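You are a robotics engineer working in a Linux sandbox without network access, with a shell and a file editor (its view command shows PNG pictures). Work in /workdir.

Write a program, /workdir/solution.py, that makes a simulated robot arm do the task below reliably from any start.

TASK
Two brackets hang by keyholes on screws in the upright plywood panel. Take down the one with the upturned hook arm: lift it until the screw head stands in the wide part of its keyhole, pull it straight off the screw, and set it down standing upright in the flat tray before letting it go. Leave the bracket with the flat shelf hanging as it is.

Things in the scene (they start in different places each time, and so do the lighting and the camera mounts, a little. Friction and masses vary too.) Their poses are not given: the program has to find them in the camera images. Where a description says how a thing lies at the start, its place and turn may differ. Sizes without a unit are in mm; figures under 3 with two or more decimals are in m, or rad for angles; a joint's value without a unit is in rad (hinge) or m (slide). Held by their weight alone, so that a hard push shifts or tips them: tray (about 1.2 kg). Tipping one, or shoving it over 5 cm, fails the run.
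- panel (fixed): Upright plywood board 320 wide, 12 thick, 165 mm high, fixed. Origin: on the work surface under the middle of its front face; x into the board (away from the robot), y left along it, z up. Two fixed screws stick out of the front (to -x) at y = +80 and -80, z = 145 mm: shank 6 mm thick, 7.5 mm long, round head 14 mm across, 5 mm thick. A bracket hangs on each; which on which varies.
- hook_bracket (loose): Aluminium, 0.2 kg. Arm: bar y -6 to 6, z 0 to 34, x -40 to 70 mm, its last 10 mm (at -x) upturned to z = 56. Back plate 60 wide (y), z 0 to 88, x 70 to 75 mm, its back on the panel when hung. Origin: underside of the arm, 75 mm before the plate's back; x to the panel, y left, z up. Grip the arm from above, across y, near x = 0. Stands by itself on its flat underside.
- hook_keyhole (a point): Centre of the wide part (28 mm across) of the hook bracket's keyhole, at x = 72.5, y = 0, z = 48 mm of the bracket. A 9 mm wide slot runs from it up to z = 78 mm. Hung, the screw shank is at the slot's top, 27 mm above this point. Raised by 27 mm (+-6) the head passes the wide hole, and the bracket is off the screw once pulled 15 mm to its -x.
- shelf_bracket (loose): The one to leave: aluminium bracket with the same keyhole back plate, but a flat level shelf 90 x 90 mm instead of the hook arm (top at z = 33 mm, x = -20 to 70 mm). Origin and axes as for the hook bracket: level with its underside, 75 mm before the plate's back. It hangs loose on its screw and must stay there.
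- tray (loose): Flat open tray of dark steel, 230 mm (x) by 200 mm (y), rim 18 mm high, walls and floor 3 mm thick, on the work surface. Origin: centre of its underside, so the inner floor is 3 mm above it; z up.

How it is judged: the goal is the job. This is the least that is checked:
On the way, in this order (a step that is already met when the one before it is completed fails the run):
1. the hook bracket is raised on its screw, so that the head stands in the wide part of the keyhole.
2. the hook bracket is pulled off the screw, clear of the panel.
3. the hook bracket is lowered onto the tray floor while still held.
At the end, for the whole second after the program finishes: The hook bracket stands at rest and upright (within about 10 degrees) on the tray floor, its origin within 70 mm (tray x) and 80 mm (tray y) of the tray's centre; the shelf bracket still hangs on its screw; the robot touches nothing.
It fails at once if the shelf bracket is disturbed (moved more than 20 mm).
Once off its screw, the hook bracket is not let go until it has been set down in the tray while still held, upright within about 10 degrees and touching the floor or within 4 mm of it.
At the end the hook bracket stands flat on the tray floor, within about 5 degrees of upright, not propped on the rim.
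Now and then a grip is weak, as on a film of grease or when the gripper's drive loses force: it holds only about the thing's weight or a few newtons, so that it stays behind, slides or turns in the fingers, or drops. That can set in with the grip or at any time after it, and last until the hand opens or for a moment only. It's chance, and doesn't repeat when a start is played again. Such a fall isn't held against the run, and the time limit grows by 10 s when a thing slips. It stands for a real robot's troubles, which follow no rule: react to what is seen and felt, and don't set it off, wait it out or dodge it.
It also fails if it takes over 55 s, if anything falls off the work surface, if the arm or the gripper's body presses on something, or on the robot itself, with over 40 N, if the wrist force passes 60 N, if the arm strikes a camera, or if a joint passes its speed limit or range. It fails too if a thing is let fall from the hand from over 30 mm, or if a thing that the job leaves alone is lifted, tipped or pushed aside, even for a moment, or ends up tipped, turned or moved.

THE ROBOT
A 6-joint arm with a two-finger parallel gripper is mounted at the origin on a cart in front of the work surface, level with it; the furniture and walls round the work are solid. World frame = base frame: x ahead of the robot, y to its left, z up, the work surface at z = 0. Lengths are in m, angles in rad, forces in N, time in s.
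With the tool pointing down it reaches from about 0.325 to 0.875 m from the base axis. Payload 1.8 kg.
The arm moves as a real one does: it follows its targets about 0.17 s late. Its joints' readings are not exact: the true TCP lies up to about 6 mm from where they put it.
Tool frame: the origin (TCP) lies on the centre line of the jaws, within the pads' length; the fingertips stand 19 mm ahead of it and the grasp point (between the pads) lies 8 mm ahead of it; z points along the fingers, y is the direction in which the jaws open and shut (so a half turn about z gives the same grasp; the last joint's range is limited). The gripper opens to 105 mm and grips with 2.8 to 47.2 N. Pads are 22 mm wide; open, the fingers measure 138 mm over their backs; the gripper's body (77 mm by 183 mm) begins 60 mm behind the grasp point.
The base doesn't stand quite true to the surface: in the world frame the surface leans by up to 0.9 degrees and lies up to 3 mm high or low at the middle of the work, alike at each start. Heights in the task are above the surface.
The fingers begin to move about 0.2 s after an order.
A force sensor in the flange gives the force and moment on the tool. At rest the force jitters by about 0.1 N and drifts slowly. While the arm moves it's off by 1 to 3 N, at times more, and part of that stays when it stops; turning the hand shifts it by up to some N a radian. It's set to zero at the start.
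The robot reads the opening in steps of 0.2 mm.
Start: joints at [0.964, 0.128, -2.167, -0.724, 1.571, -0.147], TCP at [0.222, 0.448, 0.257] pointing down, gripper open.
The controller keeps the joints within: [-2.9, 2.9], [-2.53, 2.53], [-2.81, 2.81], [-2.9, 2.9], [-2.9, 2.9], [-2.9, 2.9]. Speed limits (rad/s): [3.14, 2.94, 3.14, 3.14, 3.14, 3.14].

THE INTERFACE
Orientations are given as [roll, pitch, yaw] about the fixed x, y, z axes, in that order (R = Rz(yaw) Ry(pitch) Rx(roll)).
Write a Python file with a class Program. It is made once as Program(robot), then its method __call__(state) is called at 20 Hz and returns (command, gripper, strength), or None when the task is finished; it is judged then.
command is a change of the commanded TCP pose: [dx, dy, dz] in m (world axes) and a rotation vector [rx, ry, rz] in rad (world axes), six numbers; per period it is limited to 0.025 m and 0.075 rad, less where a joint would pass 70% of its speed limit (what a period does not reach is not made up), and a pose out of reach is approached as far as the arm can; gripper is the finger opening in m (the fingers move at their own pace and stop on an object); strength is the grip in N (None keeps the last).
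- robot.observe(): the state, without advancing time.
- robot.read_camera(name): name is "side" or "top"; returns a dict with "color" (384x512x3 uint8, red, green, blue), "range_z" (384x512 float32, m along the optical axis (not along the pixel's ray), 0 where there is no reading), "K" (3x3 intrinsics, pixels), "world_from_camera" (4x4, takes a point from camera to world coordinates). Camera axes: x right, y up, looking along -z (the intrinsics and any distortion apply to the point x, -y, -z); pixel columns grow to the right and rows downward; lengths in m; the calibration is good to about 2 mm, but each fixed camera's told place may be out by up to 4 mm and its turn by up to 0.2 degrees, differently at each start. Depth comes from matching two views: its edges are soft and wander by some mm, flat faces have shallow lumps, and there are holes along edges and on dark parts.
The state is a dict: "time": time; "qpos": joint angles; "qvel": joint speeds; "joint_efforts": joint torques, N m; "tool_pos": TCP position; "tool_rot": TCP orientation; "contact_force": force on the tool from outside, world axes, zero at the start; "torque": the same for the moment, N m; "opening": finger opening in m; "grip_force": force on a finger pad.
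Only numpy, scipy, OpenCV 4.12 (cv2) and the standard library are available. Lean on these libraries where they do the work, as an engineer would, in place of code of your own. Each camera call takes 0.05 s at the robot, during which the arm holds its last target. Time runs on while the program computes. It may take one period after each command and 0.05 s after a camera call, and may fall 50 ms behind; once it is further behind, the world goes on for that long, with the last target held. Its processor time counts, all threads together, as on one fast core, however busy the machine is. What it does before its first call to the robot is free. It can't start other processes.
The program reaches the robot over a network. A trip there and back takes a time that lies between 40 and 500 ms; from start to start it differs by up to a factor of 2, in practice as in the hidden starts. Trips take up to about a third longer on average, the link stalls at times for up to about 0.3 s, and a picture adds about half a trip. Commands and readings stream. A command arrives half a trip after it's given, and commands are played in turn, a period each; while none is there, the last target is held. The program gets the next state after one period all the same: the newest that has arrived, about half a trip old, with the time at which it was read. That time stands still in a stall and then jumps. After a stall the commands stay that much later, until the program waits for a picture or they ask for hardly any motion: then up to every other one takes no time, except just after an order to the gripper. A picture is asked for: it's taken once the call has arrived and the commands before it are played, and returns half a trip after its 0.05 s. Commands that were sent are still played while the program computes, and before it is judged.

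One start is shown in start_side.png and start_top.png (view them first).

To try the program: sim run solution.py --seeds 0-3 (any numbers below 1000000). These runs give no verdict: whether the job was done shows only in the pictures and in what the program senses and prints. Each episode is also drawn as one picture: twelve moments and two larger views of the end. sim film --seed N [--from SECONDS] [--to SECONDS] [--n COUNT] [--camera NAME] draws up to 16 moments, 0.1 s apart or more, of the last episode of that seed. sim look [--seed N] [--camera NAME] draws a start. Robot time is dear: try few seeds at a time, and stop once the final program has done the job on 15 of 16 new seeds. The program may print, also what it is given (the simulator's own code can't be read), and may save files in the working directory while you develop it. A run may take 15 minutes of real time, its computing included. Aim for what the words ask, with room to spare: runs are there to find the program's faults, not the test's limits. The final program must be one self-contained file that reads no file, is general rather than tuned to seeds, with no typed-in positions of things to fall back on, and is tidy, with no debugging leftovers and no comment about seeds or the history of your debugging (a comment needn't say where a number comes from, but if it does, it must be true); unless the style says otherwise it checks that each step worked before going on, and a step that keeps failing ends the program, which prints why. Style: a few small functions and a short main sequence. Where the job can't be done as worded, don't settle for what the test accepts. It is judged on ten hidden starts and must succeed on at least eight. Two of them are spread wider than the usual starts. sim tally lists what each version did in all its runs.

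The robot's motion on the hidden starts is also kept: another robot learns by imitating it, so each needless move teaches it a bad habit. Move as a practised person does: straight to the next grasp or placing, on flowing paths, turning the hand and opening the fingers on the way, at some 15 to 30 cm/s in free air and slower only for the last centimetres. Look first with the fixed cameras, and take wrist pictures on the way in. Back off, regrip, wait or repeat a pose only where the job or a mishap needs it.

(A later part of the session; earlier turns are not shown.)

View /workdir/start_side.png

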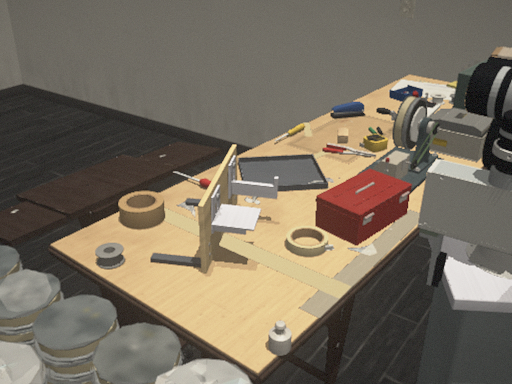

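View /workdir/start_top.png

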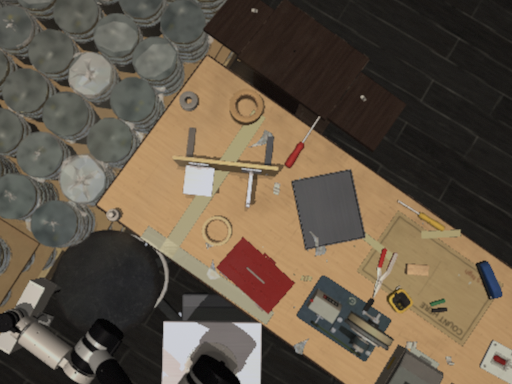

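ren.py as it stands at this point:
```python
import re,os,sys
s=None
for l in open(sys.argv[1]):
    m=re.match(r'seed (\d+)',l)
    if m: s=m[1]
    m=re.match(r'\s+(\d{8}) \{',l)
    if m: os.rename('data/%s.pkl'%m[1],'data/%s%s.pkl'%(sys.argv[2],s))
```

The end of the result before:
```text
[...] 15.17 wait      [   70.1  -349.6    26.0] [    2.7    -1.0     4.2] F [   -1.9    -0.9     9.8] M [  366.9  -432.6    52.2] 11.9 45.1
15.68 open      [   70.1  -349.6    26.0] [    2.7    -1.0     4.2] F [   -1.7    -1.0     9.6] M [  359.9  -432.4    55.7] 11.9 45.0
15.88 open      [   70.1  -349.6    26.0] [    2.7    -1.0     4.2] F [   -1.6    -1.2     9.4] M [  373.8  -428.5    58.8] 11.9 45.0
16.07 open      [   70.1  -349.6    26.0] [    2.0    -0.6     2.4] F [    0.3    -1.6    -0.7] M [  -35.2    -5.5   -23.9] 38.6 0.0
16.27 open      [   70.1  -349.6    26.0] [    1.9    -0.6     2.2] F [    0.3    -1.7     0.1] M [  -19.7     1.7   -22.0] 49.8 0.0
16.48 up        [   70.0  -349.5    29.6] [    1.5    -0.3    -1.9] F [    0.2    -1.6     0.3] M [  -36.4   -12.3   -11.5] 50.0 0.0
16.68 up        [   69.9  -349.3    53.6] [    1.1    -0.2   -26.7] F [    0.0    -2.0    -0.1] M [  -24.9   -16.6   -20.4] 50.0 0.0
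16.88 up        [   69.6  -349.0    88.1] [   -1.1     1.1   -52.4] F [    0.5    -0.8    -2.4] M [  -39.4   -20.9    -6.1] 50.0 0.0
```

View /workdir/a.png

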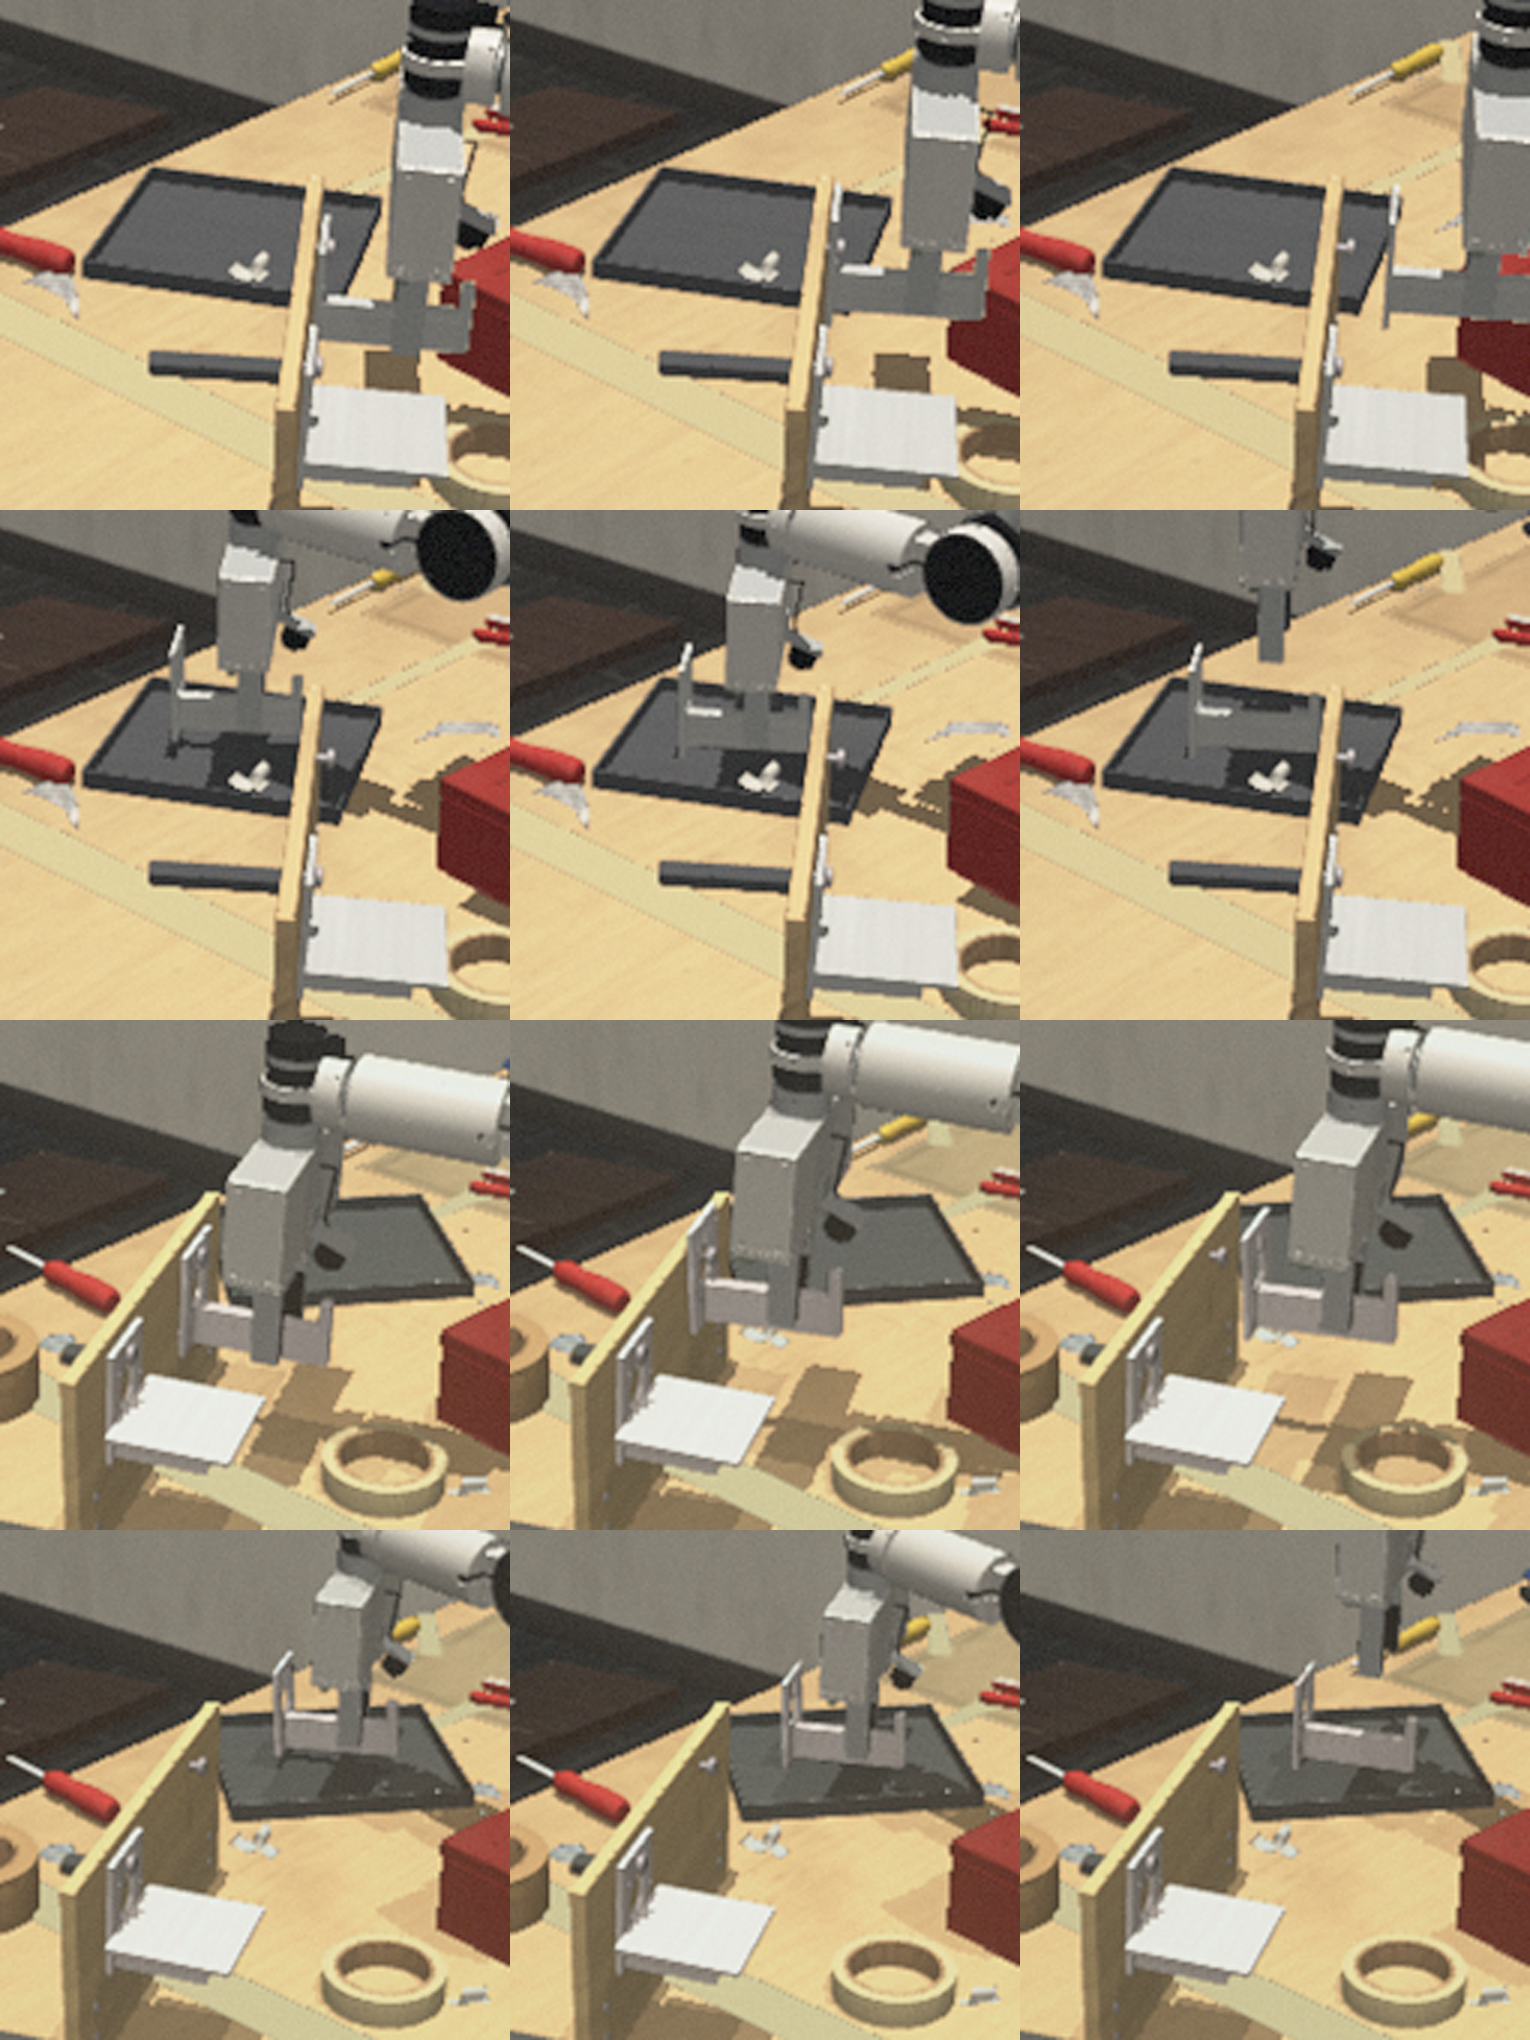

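```bash
cd /workdir; cat > see.py <<'E'
"""Take the hook bracket off its screw and stand it in the tray.

Poses are 4x4 matrices. The steps are generators that yield once per control period.
"""
import itertools

import cv2
import numpy as np
from numpy.linalg import inv, norm
from scipy.interpolate import BSpline
from scipy.optimize import minimize
from scipy.spatial import KDTree
from scipy.spatial.transform import Rotation, Slerp

cv2.setNumThreads(1)


class Failure(Exception):
    """A step that cannot be completed."""


# ---------------------------------------------------------------- geometry

def boxes(*extents):
    """Corners (n, 8, 3), in m, of boxes given as (x0, x1, y0, y1, z0, z1) in mm."""
    return np.array([list(itertools.product(e[:2], e[2:4], e[4:])) for e in extents]) / 1000


def pose(xyz=(0, 0, 0), turn=(0, 0, 0)):
    """Pose from a position and a rotation vector."""
    out = np.eye(4)
    out[:3, :3] = cv2.Rodrigues(np.array(turn, float))[0]
    out[:3, 3] = xyz
    return out


def apply(frame, points):
    return np.asarray(points) @ frame[:3, :3].T + frame[:3, 3]


def planar(x, y, yaw):
    return pose((x, y, 0), (0, 0, yaw))


def pitched(centre, angle):
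    """A turn about the y axis through centre."""
    return pose(centre, (0, angle, 0)) @ pose(np.negative(centre))


def hung(screw_y):
    """A hanging bracket in the panel's frame. It sags by the play under the screw head."""
    return pose((-0.075, screw_y, 0.070)) @ pitched(HEEL, -2.5 / 80)


PLATE = [(70, 75, -30, 30, 0, 34), (70, 75, -30, -12, 34, 62),
         (70, 75, 12, 30, 34, 62), (70, 75, -30, 30, 62, 88)]
HOOK = boxes((-40, 70, -6, 6, 0, 34), (-40, -30, -6, 6, 34, 56), *PLATE)
SHELF = boxes((-20, 70, -45, 45, 29, 33), *PLATE)
PANEL = boxes((0, 12, -160, 160, 0, 165))
TRAY = boxes((-115, 115, -100, 100, 0, 18))
HAND = boxes((-39, 39, -92, 92, -160, -52), (-13, 13, -24, 24, -52, 12))  # tool frame
HEEL = np.array([0.075, 0, 0])           # lower back edge of a bracket
PINCH = np.array([0.006, 0, 0.020])      # where the pads hold the hook arm
GRIP = pose(PINCH + (0, 0, 0.008), (np.pi, 0, 0))  # the tool in the bracket's frame
UP = np.array([0, 0, 1.0])


# -------------------------------------------------------------- perception

class View:
    """One picture, with the world point and the blue-to-red ratio of each pixel."""

    def __init__(self, shot):
        K, camera = shot["K"], shot["world_from_camera"]
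        self.projection = K @ np.diag([1, -1, -1]) @ inv(camera)[:3]
        self.colour = shot["color"].astype(np.float32) + 1
        self.blueness = self.colour[..., 2] / self.colour[..., 0]
        self.depth = z = np.where(shot["range_z"] > 0, shot["range_z"], np.nan)
        v, u = np.indices(z.shape, sparse=True)
        self.cloud = apply(inv(np.vstack([self.projection, (0, 0, 0, 1)])), np.dstack([u * z, v * z, z]))

    def pixels(self, points):
        p = apply(self.projection, points)
        return p[..., :2] / p[..., 2:]

    def mask(self, solid):
        return silhouette(self.depth.shape, self.pixels(solid)) > 0

    def greyness(self, wood, metal):
        """From -1 for the colour of wood to +1 for that of metal, in light or shade."""
        return np.clip(2.4 * (self.blueness - wood) / (metal - wood) - 1, -1, 1)


def silhouette(shape, corner_sets):
    image = np.zeros(shape, np.uint8)
    for corners in np.rint(corner_sets * 16).astype(np.int32):
        cv2.fillConvexPoly(image, cv2.convexHull(corners), 1, shift=4)
    return image


def match_footprint(points, solid, yaws, cell=0.008):
    """(score, pose) at which the points, seen from above, best fill the solid but not its border."""
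    corner = points[:, :2].min(0) - 0.1
    cells = np.rint((points[:, :2] - corner) / cell).astype(int)
    plan = np.zeros(cells.max(0)[::-1] + 12, np.float32)
    plan[cells[:, 1], cells[:, 0]] = 1
    half = int(norm(solid[..., :2], axis=-1).max() / cell) + 4
    found = []
    for yaw in np.radians(yaws):
        inside = silhouette((2 * half + 1,) * 2, apply(planar(0, 0, yaw), solid)[..., :2] / cell + half)
        border = cv2.dilate(inside, np.ones((7, 7))) - inside
        kernel = np.float32(inside / inside.sum() - border / border.sum())
        _, score, _, best = cv2.minMaxLoc(cv2.filter2D(plan, -1, kernel, borderType=cv2.BORDER_CONSTANT))
        found.append((score, planar(*(corner + cell * np.array(best)), yaw)))
    return max(found, key=lambda match: match[0])


def fit_outline(view, evidence, solid, place, guesses, zoom=3):
    """Find x = (shift, shift, angle) so that the solid at place(x) covers the most evidence.

    Returns x and the mean evidence within the outline.
    """
    def outline(x):
        return view.pixels(apply(place(x), solid))

    def cover(x):
        inside = silhouette(crop.shape, (outline(x) - corner) * zoom)
        return cv2.mean(crop, inside)[0], cv2.countNonZero(inside) / zoom ** 2

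    def cost(x):
        mean, area = cover(x)
        return -mean * area

    span = np.reshape([outline(x) for x in guesses], (-1, 2))
    corner, size = span.min(0) - 15, (np.ptp(span, axis=0) + 30) * zoom
    crop = cv2.warpAffine(evidence, zoom * np.c_[np.eye(2), -corner], size.astype(int))
    step = np.array([0.005, 0.005, 0.05])
    start = min(guesses, key=cost) / step
    options = dict(initial_simplex=start + np.eye(4, 3), xatol=0.05, fatol=2, maxfev=150)
    x = step * minimize(lambda s: cost(s * step), start, method="Nelder-Mead", options=options).x
    return x, cover(x)[0]


def fit_surface(cloud):
    """The leaning work surface's pose, and the cloud in that frame, less the depth's bias."""
    p = cloud[::3, ::3].reshape(-1, 3)
    p = p[(abs(p[:, 2]) < 0.03) & (abs(norm(p[:, :2], axis=1) - 0.6) < 0.3)]
    middle = p[:, :2].mean(0)
    terms, plane = np.c_[p[:, :2] - middle, np.ones(len(p))], np.zeros(3)
    for tolerance in (0.03, 0.012, 0.008, 0.008):
        near = abs(terms @ plane - p[:, 2]) < tolerance
        plane = np.linalg.lstsq(terms[near], p[near, 2], rcond=None)[0]
    surface = pose((0, 0, -middle @ plane[:2]), (plane[1], -plane[0], 0))
    return surface, apply(inv(surface), cloud) - plane[2] * UP


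class Scene:
    """Where the panel, the brackets and the tray are, from the fixed cameras."""

    def __init__(self, robot):
        self.robot = robot
        self.first = {name: self.look(name) for name in ("top", "side")}
        top = self.first["top"]
        self.surface, cloud = fit_surface(top.cloud)
        in_reach = (cloud[..., 0] > 0.15) & (abs(norm(cloud[..., :2], axis=-1) - 0.63) < 0.37)
        self.tall = cloud[in_reach & (abs(cloud[..., 2] - 0.13) < 0.07)]
        self.find_panel(top)
        self.find_tray(top, cloud, in_reach & (abs(cloud[..., 2]) < 0.03))

    def look(self, name):
        return View(self.robot.read_camera(name))

    def find_panel(self, top):
        """Roughly by depth, trying the hook on either screw, then closely by colour."""
        def brackets(y):
            return np.vstack([apply(hung(y), HOOK), apply(hung(-y), SHELF)])

        matches = {y: match_footprint(self.tall, np.vstack([PANEL, brackets(y)]), range(-48, 49, 6))
                   for y in (0.08, -0.08)}
        y = max(matches, key=lambda y: matches[y][0])
        rough = self.surface @ matches[y][1]
        shelf = apply(rough @ hung(-y), SHELF[:1])
        self.tints = {name: (np.median(view.blueness[abs(view.cloud[..., 2]) < 0.03]),
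                             np.median(view.blueness[view.mask(shelf)]))
                      for name, view in self.first.items()}
        x, score = fit_outline(top, top.greyness(*self.tints["top"]), brackets(y),
                               lambda x: rough @ planar(*x), [(0, 0, 0)], zoom=4)
        print('panel', [round(m[0],2) for m in matches.values()], x.round(3), round(score,2))  #DBG
        if not score > 0.4:
            raise Failure("cannot find the panel with its two brackets")
        self.panel = rough @ planar(*x)
        self.hook = self.panel @ hung(y)

    def find_tray(self, top, cloud, flat):
        red = top.colour[..., 0]
        steel = flat & (red < 0.75 * np.median(red[flat])) & (top.greyness(*self.tints["top"]) > 0)
        score, tray = match_footprint(cloud[steel], TRAY, range(-90, 90, 9))
        print('tray', round(score,2))  #DBG
        if score < 0.55:
            raise Failure("cannot find the tray")
        self.tray = self.surface @ tray

    def sight(self, hand, expected):
        """The held bracket's (x, z, pitch) from its expected pose, seen from the side, or None."""
        side = self.look("side")
        behind = side.depth - apply(side.projection, apply(expected, PINCH))[2]
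        evidence = side.greyness(*self.tints["side"])
        evidence[np.isnan(behind) & (evidence > 0)] *= 0.3
        evidence[behind > 0.09] = -1
        evidence[(behind < -0.07) | side.mask(apply(hand, HAND))] = 0
        wide = itertools.product((-0.015, 0, 0.015, 0.03), (-0.03, -0.015, 0), np.arange(-0.4, 2.3, 0.2))
        for guesses, enough in (([(0, 0, 0)], 0.45), (list(wide), 0.2)):
            x, score = fit_outline(side, evidence, HOOK, lambda x: expected @ slipped(x), guesses)
            self.dbg = side, evidence, x, score  #DBG
            if score > enough:
                return x
        return None


def slipped(x):
    return pose((x[0], 0, x[1])) @ pitched(PINCH, x[2])
E
cat > t2.py <<'E'
from see import *
import pickle,time
class Fake:
    def __init__(s,f): s.f=f
    def read_camera(s,n): return s.f[n]
def tile(view,ev,solid,Z=3,h=55):
    c=view.pixels(solid).reshape(-1,2).mean(0).astype(int)-h;c=np.maximum(c,0)
    sl=np.s_[c[1]:c[1]+2*h,c[0]:c[0]+2*h];out=[]
    for a in((view.colour-1)[sl][...,::-1].astype('u1'),np.dstack([(ev[sl]*127+127).astype('u1')]*3)):
        im=cv2.resize(a,(2*h*Z,2*h*Z))
        m=silhouette(im.shape[:2],(view.pixels(solid)-c+.5)*Z-.5)
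        cv2.drawContours(im,cv2.findContours(m,cv2.RETR_LIST,cv2.CHAIN_APPROX_NONE)[0],-1,(0,0,255),1);out.append(im)
    return np.vstack(out)
if __name__=='__main__':
  for i in range(8):
    t=time.process_time();s=Scene(Fake(pickle.load(open(f'data/s{i}.pkl','rb'))['f'][0]));P=s.panel;print(i,round(time.process_time()-t,2),P[:3,3].round(3),np.degrees(np.arctan2(P[1,0],P[0,0])).round(1),s.tray[:3,3].round(3),np.round(s.tints['side'],2))
  rows=[]
  for n in('p3','p4'):
    d=pickle.load(open(f'data/{n}.pkl','rb'));r=Fake(d['pics'][0][2]);s=Scene(r);row=[]
    for name,T,f in d['pics'][2:7]:
        r.f=f;t=time.process_time();E=T@inv(GRIP);s.sight(T,E);v,ev,x,sc=s.dbg
        print(name,(x*[1e3,1e3,57.3]).round(1),round(sc,2),round(time.process_time()-t,3))
        row.append(tile(v,ev,apply(E@slipped(x),HOOK)))
    rows.append(np.hstack(row))
  cv2.imwrite('a.png',np.vstack(rows))
E
OMP_NUM_THREADS=1 python3 t2.py
```

View /workdir/a.png

```text
panel [0.58, 0.76] [0.001 0.001 0.013] 0.93
tray 0.93
0 0.24 [0.635 0.006 0.001] -11.2 [ 0.53  -0.363 -0.002] [0.72 0.95]
panel [0.57, 0.67] [ 0.003 -0.006  0.033] 0.93
tray 0.91
1 0.21 [0.653 0.049 0.002] 7.9 [ 0.522 -0.383 -0.002] [0.69 0.9 ]
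panel [0.56, 0.73] [-0.003 -0.002  0.047] 0.92
tray 0.91
2 0.23 [0.639 0.033 0.002] -9.3 [ 0.562 -0.301 -0.001] [0.71 0.96]
panel [0.59, 0.67] [ 0.    -0.011 -0.065] 0.93
tray 0.95
3 0.21 [0.516 0.076 0.002] 2.3 [ 0.61  -0.271 -0.001] [0.72 0.95]
panel [0.57, 0.73] [ 0.004 -0.006  0.041] 0.85
tray 0.93
4 0.2 [0.637 0.004 0.001] -9.6 [ 0.53  -0.378 -0.003] [0.73 0.97]
panel [0.57, 0.7] [-0.007 -0.005  0.055] 0.84
tray 0.94
5 0.22 [ 0.69  -0.034  0.   ] -8.9 [ 0.482 -0.375 -0.002] [0.73 0.97]
panel [0.75, 0.54] [ 0.001 -0.006 -0.021] 0.85
tray 0.93
6 0.22 [ 0.628 -0.008  0.001] -1.2 [ 0.546 -0.309 -0.001] [0.75 0.98]
panel [0.59, 0.77] [ 0.002 -0.001 -0.005] 0.9
tray 0.93
7 0.19 [0.556 0.071 0.003] -6.3 [ 0.578 -0.279 -0.001] [0.74 0.99]
panel [0.59, 0.73] [ 0.001 -0.006 -0.067] 0.93
tray 0.95
grip [ 0.7  9.7 -1.2] 0.34 0.084
lift [0.1 6.8 0.6] 0.35 0.091
pull [0.3 7.  2. ] 0.33 0.09
hover [  8.3 -37.4  28.5] 0.9 0.03
down [ 13.1 -31.2  10.3] 0.83 0.025
panel [0.58, 0.73] [-0.004 -0.011 -0.064] 0.86
tray 0.93
grip [ 5.7  1.3 -0.9] 0.26 0.083
lift [ 5.  -0.6  3. ] 0.29 0.082
pull [4.6 1.2 3.7] 0.27 0.08
hover [ 40.9 -38.   38.5] 0.65 0.076
down [ 36.8 -38.8  11.9] 0.57 0.025
```

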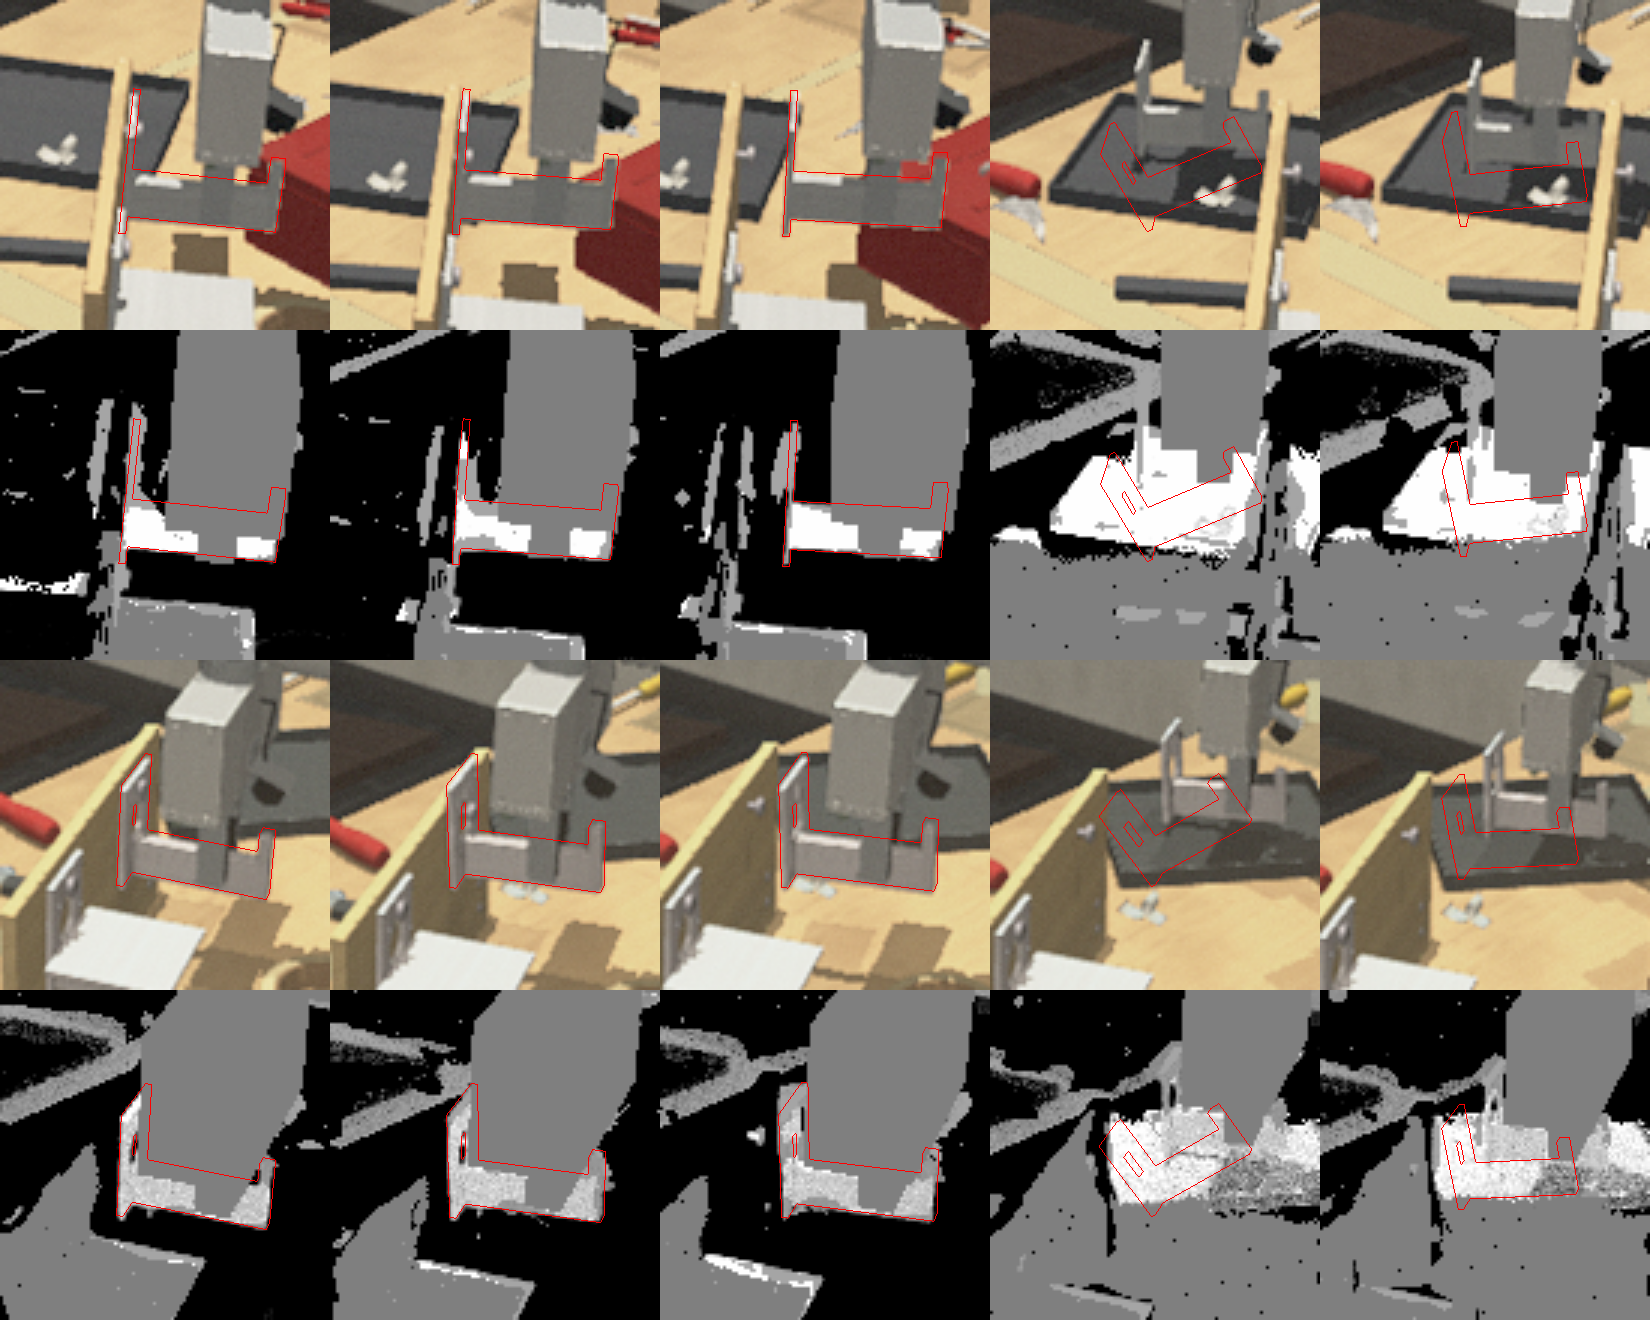

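```bash
cd /workdir; python3 - <<'E'
s=open('see.py').read()
s=s.replace("(-39, 39, -92, 92, -160, -52), (-13, 13, -24, 24, -52, 12)","(-30, 30, -85, 85, -160, -54), (-15, 15, -24, 24, -54, 10), (-70, -30, -20, 20, -110, -45)")
a=s.index("    def sight(");b=s.index("def slipped")
s=s[:a]+'''    def metal_near(self, side, bracket):
        """Evidence, -1 to 1 a pixel, of metal in the air at about the bracket's distance."""
        behind = side.depth - apply(side.projection, apply(bracket, PINCH))[2]
        evidence = side.greyness(*self.tints["side"])
        evidence[np.isnan(behind) & (evidence > 0)] *= 0.4
        evidence[(behind > 0.09) | (side.cloud[..., 2] < 0.025)] = -1
        evidence[(behind < -0.07) & (side.cloud[..., 2] > 0.025)] = 0
        return evidence

    def sight(self, hand, expected):
        """The held bracket's (x, z, pitch) from its expected pose, seen from the side, or None."""
        side = self.look("side")
        evidence = self.metal_near(side, expected)
        evidence[side.mask(apply(self.side_bias @ hand, HAND)) & (evidence > 0)] = 0
        wide = itertools.product((-0.015, 0, 0.015, 0.03), (-0.03, -0.015, 0), np.arange(-0.4, 2.3, 0.2))
        for guesses, enough in (([(0, 0, 0)], 0.3), (list(wide), 0.1)):
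            x, score = fit_outline(side, evidence, HOOK,
                                   lambda x: self.side_bias @ expected @ slipped(x), guesses)
            self.dbg = side, evidence, self.side_bias @ expected @ slipped(x), score; print('sight', (x*[1e3,1e3,57.3]).round(1), round(score,2))  #DBG
            if score > enough:
                return x
        return None


'''+s[b:]
s=s.replace('''< 0.03))

    def look''','''< 0.03))
        side = self.first["side"]
        x, _ = fit_outline(side, self.metal_near(side, self.hook), HOOK,
                           lambda x: self.hook @ slipped(x), [(0, 0, 0)])
        print('bias', (x*[1e3,1e3,57.3]).round(1), round(_,2))  #DBG
        self.side_bias = pose(self.hook[:3, :3] @ (x[0], 0, x[1]))  # how far the cameras disagree

    def look''')
open('see.py','w').write(s)
t=open('t2.py').read()
t=t.replace("print(name,(x*[1e3,1e3,57.3]).round(1),round(sc,2),","print(name,").replace("E@slipped(x)","x")
open('t2.py','w').write(t)
E
OMP_NUM_THREADS=1 python3 t2.py | grep -v -E '^(panel|tray)'
```

View /workdir/a.png

```text
bias [-4.8 -3.2  0.1] 0.75
0 0.31 [0.635 0.006 0.001] -11.2 [ 0.53  -0.363 -0.002] [0.72 0.95]
bias [ 1.4  6.3 -0.8] 0.63
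1 0.42 [0.653 0.049 0.002] 7.9 [ 0.522 -0.383 -0.002] [0.69 0.9 ]
bias [ 0.8 -4.7  1. ] 0.74
2 0.26 [0.639 0.033 0.002] -9.3 [ 0.562 -0.301 -0.001] [0.71 0.96]
bias [ 0.3  4.2 -2.4] 0.66
3 0.26 [0.516 0.076 0.002] 2.3 [ 0.61  -0.271 -0.001] [0.72 0.95]
bias [ 5.7 -0.  -0.2] 0.44
4 0.28 [0.637 0.004 0.001] -9.6 [ 0.53  -0.378 -0.003] [0.73 0.97]
bias [-0.1  2.  -0.7] 0.46
5 0.4 [ 0.69  -0.034  0.   ] -8.9 [ 0.482 -0.375 -0.002] [0.73 0.97]
bias [-1.7  0.3 -0.3] 0.76
6 0.24 [ 0.628 -0.008  0.001] -1.2 [ 0.546 -0.309 -0.001] [0.75 0.98]
bias [-1.9  3.7 -0.1] 0.48
7 0.24 [0.556 0.071 0.003] -6.3 [ 0.578 -0.279 -0.001] [0.74 0.99]
bias [ 0.5  4.  -2. ] 0.65
sight [ 1.1  4.2 -2.3] 0.36
grip 0.03
sight [-0.3  1.4  0.2] 0.4
lift 0.025
sight [0.2 1.9 1.7] 0.38
pull 0.029
sight [ 0.4  8.5 -3.9] 0.4
hover 0.028
sight [ 1.5 28.7 -3.5] 0.04
sight [ 1.1 29.3 -3. ] 0.04
down 0.101
bias [ 5.6  0.1 -0.2] 0.44
sight [ 0.3  0.1 -0.2] 0.31
grip 0.023
sight [-0.7 -0.6  4.4] 0.33
lift 0.028
sight [-0.7  0.8  2.5] 0.31
pull 0.026
sight [ 4.   7.1 -2.8] 0.01
sight [ 2.7 10.5  0.3] 0.01
hover 0.086
sight [  5.4  25.4 -10.6] -0.29
sight [  5.1  57.8 -74.7] -0.01
down 0.101
```

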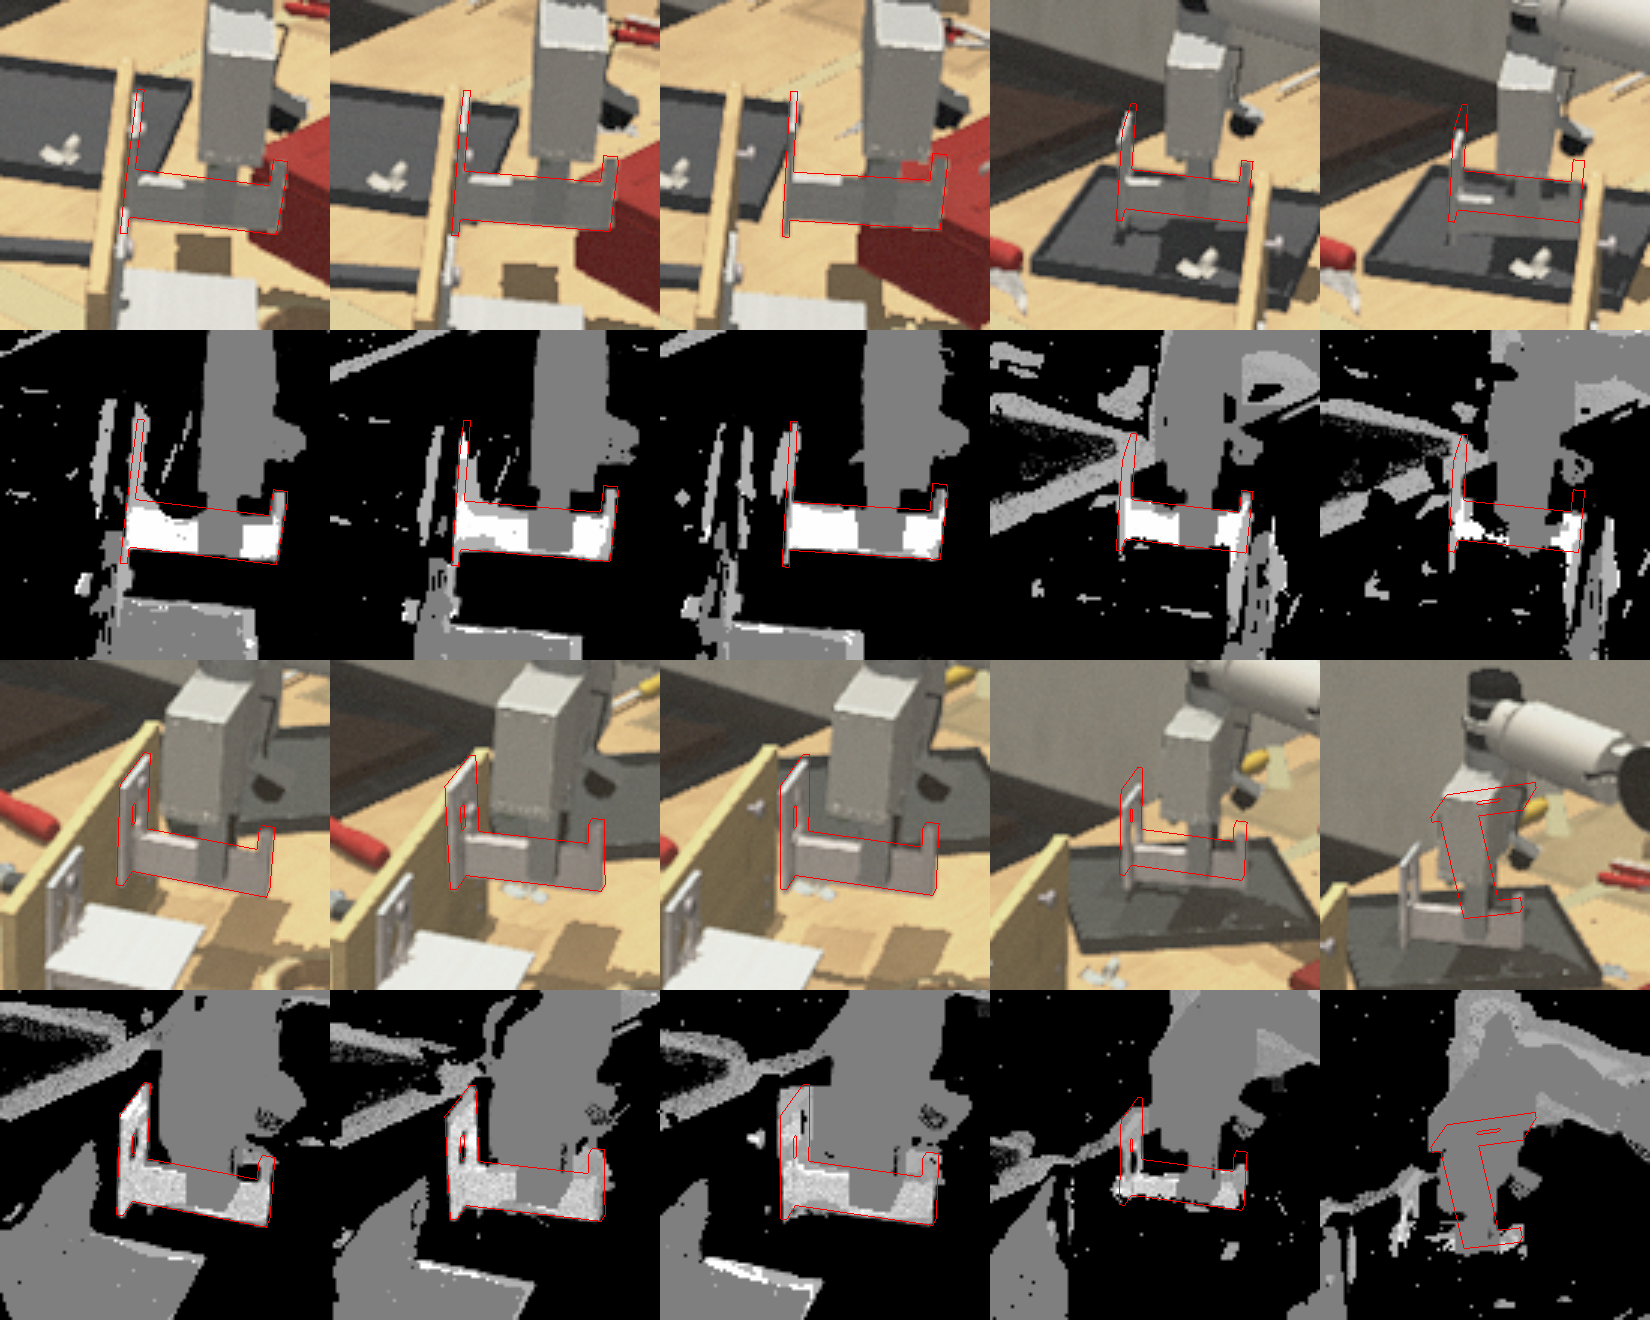

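```bash
cd /workdir; python3 - <<'E'
s=open('see.py').read()
a=s.index("        evidence = side.greyness(*self.tints");b=s.index("        return evidence")
s=s[:a]+'''        aloft = side.cloud[..., 2] > 0.025
        near = np.float32(aloft & (abs(behind) < 0.08)) + 0.3 * np.isnan(behind)
        evidence = np.minimum(side.greyness(*self.tints["side"]), 3 * cv2.GaussianBlur(near, (0, 0), 3) - 0.5)
        evidence[aloft & (behind < -0.08)] = 0
'''+s[b:]
open('see.py','w').write(s)
E
cat > act.py <<'E'


# ------------------------------------------------------------------ motion

PERIOD = 0.05
OPEN = 0.055
FIRM, LIGHT = 45, 8       # grip forces
RAISE, PULL = 0.027, 0.030
HOVER = 0.085


class Arm:
    """The commanded tool pose and grip, and what the robot has reported."""

    def __init__(self, robot):
        self.robot = robot
        self.states = [robot.observe()]
        self.target = self.hand()
        self.opening, self.strength = OPEN, FIRM

    def hand(self):
        state = self.robot.observe()
        return pose(state["tool_pos"], Rotation.from_euler("xyz", state["tool_rot"]).as_rotvec())

    def force(self, samples=3):
        return np.median([state["contact_force"] for state in self.states[-samples:]], axis=0)

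    def holding(self):
        return 0.008 < self.states[-1]["opening"] < 0.018

    def wait(self, seconds, until=lambda: False):
        for _ in range(round(seconds / PERIOD)):
            if until():
                return True
            yield
        return until()

    def move(self, goal, via=(), speed=0.28, accel=0.7, arrive=0, until=lambda: False, drift=lambda: 0):
        """Sweep along a spline past the via points. True if until() cut the move short."""
        points = np.array([self.target[:3, 3], *via, goal[:3, 3]])
        degree = min(3, len(points) - 1)
        knots = np.pad(np.linspace(0, 1, len(points) - degree + 1), degree, "edge")
        path = BSpline(knots, points, degree)(np.linspace(0, 1, 200))
        lengths = norm(np.diff(path, axis=0), axis=1) + 1e-9
        gone = np.cumsum(lengths) - lengths / 2
        speeds = np.sqrt(np.minimum(2 * accel * gone, arrive ** 2 + accel * (lengths.sum() - gone)))
        times = np.r_[0, np.cumsum(lengths / np.minimum(speeds, speed))]
        ends = Rotation.from_matrix([self.target[:3, :3], goal[:3, :3]])
        duration = max(times[-1], 1.8 * (ends[0].inv() * ends[1]).magnitude())
        shares = np.linspace(0, 1, int(duration / PERIOD) + 2)[1:]
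        turns = Slerp([0, 1], ends)(np.sin(np.pi / 2 * np.minimum(shares / 0.75, 1)) ** 2)
        offset = np.zeros(3)
        for share, turn in zip(shares, turns.as_rotvec()):
            if until():
                return True
            offset += drift() * PERIOD
            self.target = pose(offset + [np.interp(share * times[-1], times, axis) for axis in path.T], turn)
            yield
        return False

    def close(self):
        """Shut the fingers. Returns the wrist force just before they touch."""
        self.opening, self.strength = 0, FIRM
        yield from self.wait(1.5, lambda: self.states[-1]["opening"] < OPEN - 0.015)
        unloaded = self.force(5)
        yield from self.wait(1, self.holding)
        yield from self.wait(0.1)
        return unloaded

    def release(self):
        self.opening = OPEN
        if not (yield from self.wait(2, lambda: self.states[-1]["opening"] > 0.025)):
            raise Failure("the fingers do not open")


# ------------------------------------------------------------------- steps

def reach(arm, bracket):
    """Come down over the hook arm with open fingers."""
    goal = bracket @ GRIP
    yield from arm.move(goal, via=[goal[:3, 3] + 0.14 * UP, goal[:3, 3] + 0.08 * UP])


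def unhook(arm, scene):
    """Grip the bracket, raise it and pull it off its screw. If it stays behind, hang it back."""
    inward, left, up = scene.panel[:3, :3].T
    unloaded = yield from arm.close()

    def give_way():
        push = (arm.force() - unloaded) @ left
        return left * np.clip(0.0012 * (push - np.clip(push, -1, 1)), -0.015, 0.015)

    def caught():
        return (arm.force(1) - unloaded) @ inward > 12

    arm.tag='lift'  #DBG
    yield from arm.move(pose(RAISE * up) @ arm.target, speed=0.06, accel=0.4, drift=give_way)
    yield from arm.wait(0.1)
    slip = look_at_grip(arm, scene)
    raised = arm.target
    if slip is not None and apply(slipped(slip), (0.0725, 0, 0.048))[2] > 0.048 - 0.008:
        arm.tag='pull'  #DBG
        if not (yield from arm.move(pose(-PULL * inward) @ raised, accel=0.15, until=caught)):
            slip = look_at_grip(arm, scene)
            if slip is None or slip[0] < 0.012:
                return True
        arm.tag='back'  #DBG
        yield from arm.move(raised)
    arm.tag='rehang'  #DBG
    yield from arm.move(pose(-RAISE * up) @ raised, speed=0.05)
    yield from arm.release()
    return False


def look_at_grip(arm, scene):
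    side = scene.look("side")
    hand = arm.hand()
    return scene.sight(side, hand, hand @ inv(GRIP))


def carry(arm, scene, goal):
    """Sweep along the panel's front and round its end, above whatever stands in the way."""
    start, end = apply(inv(scene.panel), [arm.target[:3, 3], goal[:3, 3]])
    route = [start, end]
    if end[0] > start[0]:
        route.insert(1, np.array([start[0], np.clip(end[1], -0.29, 0.29), end[2]]))
    track = apply(scene.panel, np.vstack([np.linspace(a, b, 20) for a, b in zip(route, route[1:])]))
    tall = scene.tall[apply(inv(scene.panel), scene.tall)[:, 0] < -0.04]
    tall = tall[norm(tall[:, :2] - scene.hook[:2, 3], axis=1) > 0.06]
    below = tall[KDTree(track[:, :2]).query(tall[:, :2])[0] < 0.06, 2]
    height = max(start[2], end[2], np.percentile(below, 90) + 0.09 if len(below) > 10 else 0)
    via = np.linspace(start, route[1], 5)[:-1 if len(route) == 2 else None]
    via[:, 2] = height
    print('carry', height, len(below))  #DBG
    return (yield from arm.move(goal, via=apply(scene.panel, via), until=lambda: not arm.holding()))


def touch_down(arm, goal):
    loaded = arm.force(7)

    def touching(limit):
        return (arm.force() - loaded)[2] > limit

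    yield from arm.move(pose(0.01 * UP) @ goal, speed=0.15, arrive=0.02, until=lambda: touching(5))
    return (yield from arm.move(pose(-0.015 * UP) @ goal, speed=0.018, until=lambda: touching(2.5)))


def take_down_bracket(arm, scene):
    yield from reach(arm, scene.hook)
    for _ in range(3):
        arm.tag='close'  #DBG
        if (yield from unhook(arm, scene)):
            break
    else:
        raise Failure("the bracket does not come off its screw")
    spot = scene.panel.copy()
    spot[:3, 3] = apply(scene.tray, 0.003 * UP)
    goal = spot @ pose((-0.017, 0, 0)) @ GRIP
    arm.tag='carry'  #DBG
    yield from carry(arm, scene, pose(HOVER * UP) @ goal)
    slip = look_at_grip(arm, scene)
    if not arm.holding():
        yield from arm.wait(1)
        raise Failure("dropped")
    arm.tag='down'  #DBG
    print((yield from touch_down(arm, goal)), 'early', (arm.hand()-goal)[2,3])
    arm.tag='release'  #DBG
    yield from arm.release()
    yield from arm.move(pose(0.09 * UP) @ arm.target)


class Program:
    def __init__(self, robot):
        self.arm = Arm(robot)
        self.steps = self.run(robot)

    def run(self, robot):
        try:
            yield from take_down_bracket(self.arm, Scene(robot))
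        except Failure as why:
            print("Stopped:", why)

    def __call__(self, state):
        arm = self.arm
        arm.states.append(state)
        before = arm.target
        if next(self.steps, "done") == "done":
            return None
        turn = Rotation.from_matrix(arm.target[:3, :3] @ before[:3, :3].T).as_rotvec()
        return np.r_[arm.target[:3, 3] - before[:3, 3], turn], arm.opening, arm.strength
E
python3 - <<'E'
s=open('/workdir/see.py').read()
s=s.replace('def sight(self, hand, expected)','def sight(self, side, hand, expected)').replace('''        side = self.look("side")
        evidence = self.metal''','''        evidence = self.metal''')
open('/workdir/see.py','w').write(s)
t=open('/workdir/t2.py').read().replace("s.sight(T,E)","s.sight(s.look('side'),T,E)");open('/workdir/t2.py','w').write(t)
E
cat > wrap.py <<'E'


import pickle
_P=Program
class _R:
    def __init__(s,r): s.r=r;s.pics=[];s.p=None
    def observe(s): return s.r.observe()
    def read_camera(s,n):
        f=s.r.read_camera(n);s.pics.append((n,getattr(s.p.arm,'tag','start'),s.r.observe(),f));return f
_S=Scene
class Scene(_S):
    def __init__(s,r):
        _S.__init__(s,r);r.scene=s
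class Program(_P):
    def __init__(s,r):
        s.r=_R(r);s.r.p=s;_P.__init__(s,s.r);s.log=[]
    def __call__(s,st):
        o=_P.__call__(s,st)
        s.log.append((getattr(s.arm,'tag','start'),st,s.arm.target))
        if o is None:
            s.arm.tag='end';s.r.read_camera('top');s.r.read_camera('side')
            tag='%08d'%np.random.default_rng(int(abs(s.r.pics[0][3]['world_from_camera'][0,3])*1e9)).integers(1e8)
            pickle.dump(dict(log=s.log,pics=s.r.pics,P=s.r.scene.panel),open('data/%s.pkl'%tag,'wb'));print(tag,'{')
        elif 'fault' in globals(): o=fault(s,o)
        return o
E
OMP_NUM_THREADS=1 python3 t2.py | grep -v -E '^(panel|tray|[0-9])' | tr '\n' ';'; cat see.py act.py wrap.py > dev.py; sim run dev.py --seeds 5-12 | tee r.log; python3 ren.py r.log q
```

```text
bias [-4.6 -2.7 -0.4] 0.82;bias [ 1.7  6.3 -0.7] 0.72;bias [ 0.4 -4.3  0.6] 0.82;bias [ 0.3  4.3 -1.8] 0.78;bias [ 5.6 -0.1 -0.3] 0.49;bias [ 0.6  1.9 -0.9] 0.54;bias [-2.3  0.7  0.4] 0.83;bias [-2.   3.6 -0.2] 0.6;bias [ 0.3  3.9 -2.3] 0.79;sight [ 1.2  4.6 -1.9] 0.47;grip 0.03;sight [-0.   1.6 -0.2] 0.53;lift 0.03;sight [0.9 1.5 1.1] 0.42;pull 0.033;sight [ 1.9  3.8 -4.1] 0.56;hover 0.035;sight [ 1.8 21.1 -3.2] 0.33;down 0.035;bias [ 5.5 -0.2 -0.5] 0.49;sight [ 0.3  0.5 -0.3] 0.33;grip 0.03;sight [-0.5 -0.3  4.2] 0.4;lift 0.028;sight [-1.3  0.8  3.7] 0.42;pull 0.032;sight [2.4 0.2 0.3] 0.27;sight [ 2.6 -0.2 -0.8] 0.27;hover 0.091;sight [ 5.6 12.6 -2.6] 0.05;sight [ 6.1 12.1 -4.1] 0.05;down 0.095;seed 5: ran (12.97 s, 0.12 s of it while the program computed)
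  peaks (forces smoothed over 0.04 s; joint_speed as a share of its limit): {'wrist_N': 22.09, 'joint_speed': 0.2}
  printed:
    panel [0.57, 0.7] [-0.007 -0.005  0.055] 0.84
    tray 0.94
    bias [ 0.6  1.9 -0.9] 0.54
    sight [-2.4  0.   1. ] 0.39
    sight [-1.6  1.5  0.7] 0.39
    carry 0.12283043017259633 0
    sight [-0.6 -0.2 -0.5] 0.33
    True early 0.0011193236204100933
    51567124 {
seed 6: ran (13.55 s, 0.12 s of it while the program computed)
  peaks (forces smoothed over 0.04 s; joint_speed as a share of its limit): {'wrist_N': 23.9, 'joint_speed': 0.21}
  printed:
    panel [0.75, 0.54] [ 0.001 -0.006 -0.021] 0.85
    tray 0.93
    bias [-2.3  0.7  0.4] 0.83
    sight [-0.5 -1.5 -0.2] 0.58
    sight [ 0.5 -0.2  0.8] 0.54
    carry 0.19422602578971343 454
    sight [-3.9  6.4 -1.5] 0.45
    True early -0.000489760894103141
    51624458 {
seed 7: stopped at 5.14 s: the force at the wrist passed 60 N (5.14 s, 0.11 s of it while the program computed)
  peaks (forces smoothed over 0.04 s; joint_speed as a share of its limit): {'wrist_N': 70.95, 'joint_speed': 0.24}
  printed:
    panel [0.59, 0.77] [ 0.002 -0.001 -0.005] 0.9
    tray 0.93
    bias [-2.   3.6 -0.2] 0.6
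    sight [ -0.2 -27.1  -0.7] 0.63
seed 8: ran (19.11 s, 0.28 s of it while the program computed)
  peaks (forces smoothed over 0.04 s; joint_speed as a share of its limit): {'wrist_N': 38.02, 'joint_speed': 0.23}
  printed:
    panel [0.78, 0.57] [-0.003 -0.001  0.005] 0.81
    tray 0.92
    bias [-1.7 10.4  0.3] 0.3
    sight [-1.3 -4.2  3.5] 0.17
    sight [-1.3 -4.5  3.3] 0.17
    sight [ 0.  -1.9  1.1] 0.16
    sight [ 0.1 -1.8  0.9] 0.15
    sight [-0.2 -2.   1.4] 0.15
    sight [-0.  -2.1  1.2] 0.15
    sight [-0.2 -0.6  1.9] 0.15
    sight [-0.  -0.6  2.3] 0.15
    carry 0.19610512377313072 401
    sight [-3.3  2.7  1.4] 0.15
    sight [-2.7  2.3  1.2] 0.14
    True early -9.521632173577904e-05
    72580555 {
seed 9: ran (13.39 s, 0.22 s of it while the program computed)
  peaks (forces smoothed over 0.04 s; joint_speed as a share of its limit): {'wrist_N': 15.57, 'joint_speed': 0.19}
  printed:
    panel [0.75, 0.56] [-0.004 -0.002 -0.024] 0.75
    tray 0.93
    bias [-4.2 -3.   0.6] 0.38
    sight [-1.  -4.1  0. ] 0.3
    sight [-1.3 -4.1  0.2] 0.3
    sight [-0.5 -3.2 -0.8] 0.32
    carry 0.19523664573780936 467
    sight [-0.3 -0.8  2.3] 0.54
    True early 0.0005575731012812946
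    37057521 {
seed 10: ran (18.91 s, 0.13 s of it while the program computed)
  peaks (forces smoothed over 0.04 s; joint_speed as a share of its limit): {'wrist_N': 15.7, 'joint_speed': 0.2}
  printed:
    panel [0.8, 0.59] [ 0.001 -0.     0.007] 0.89
    tray 0.95
    bias [-0.6 -1.  -0.3] 0.55
    sight [-2.4 -4.4  3.3] 0.47
    sight [-0.3 -2.9  2.8] 0.47
    sight [ 0.3 -2.9  1.5] 0.47
    sight [ 0.2 -2.   1.3] 0.44
    carry 0.19290587209016385 413
    sight [-0.6 -1.   1.6] 0.46
    True early 0.0030070765525960705
    89880015 {
seed 11: ran (15.65 s, 0.14 s of it while the program computed)
  peaks (forces smoothed over 0.04 s; joint_speed as a share of its limit): {'wrist_N': 16.92, 'joint_speed': 0.23}
  printed:
    panel [0.74, 0.57] [-0.003 -0.006  0.021] 0.9
    tray 0.93
    bias [13.5  1.5 -0.3] 0.83
    sight [-2.4 -1.6  4. ] 0.62
    sight [-1.9 -0.   2.6] 0.58
    sight [-1.2  0.7  2.8] 0.59
    carry 0.19339407532428476 558
    sight [-4.1  3.9  3.3] 0.47
    True early 0.002971683808505654
    52745979 {
seed 12: ran (12.76 s, 0.12 s of it while the program computed)
  peaks (forces smoothed over 0.04 s; joint_speed as a share of its limit): {'wrist_N': 19.02, 'joint_speed': 0.21}
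  printed:
    panel [0.55, 0.75] [-0.003 -0.002 -0.022] 0.92
    tray 0.94
    bias [-0.4  4.3  0.5] 0.8
    sight [-1.  -5.   0.9] 0.66
    sight [-1.6 -4.7  3.4] 0.69
    carry 0.12283043017259632 0
    sight [-2.3 -1.7 -0.8] 0.48
    True early 0.0012897408486386604
    19518874 {
seed 5 drawn, picture: /workdir/pics/film_18_5.png
seed 6 drawn, picture: /workdir/pics/film_18_6.png
seed 7 drawn, picture: /workdir/pics/film_18_7.png
seed 8 drawn, picture: /workdir/pics/film_18_8.png
seed 9 drawn, picture: /workdir/pics/film_18_9.png
seed 10 drawn, picture: /workdir/pics/film_18_10.png
seed 11 drawn, picture: /workdir/pics/film_18_11.png
seed 12 drawn, picture: /workdir/pics/film_18_12.png
8 run
```

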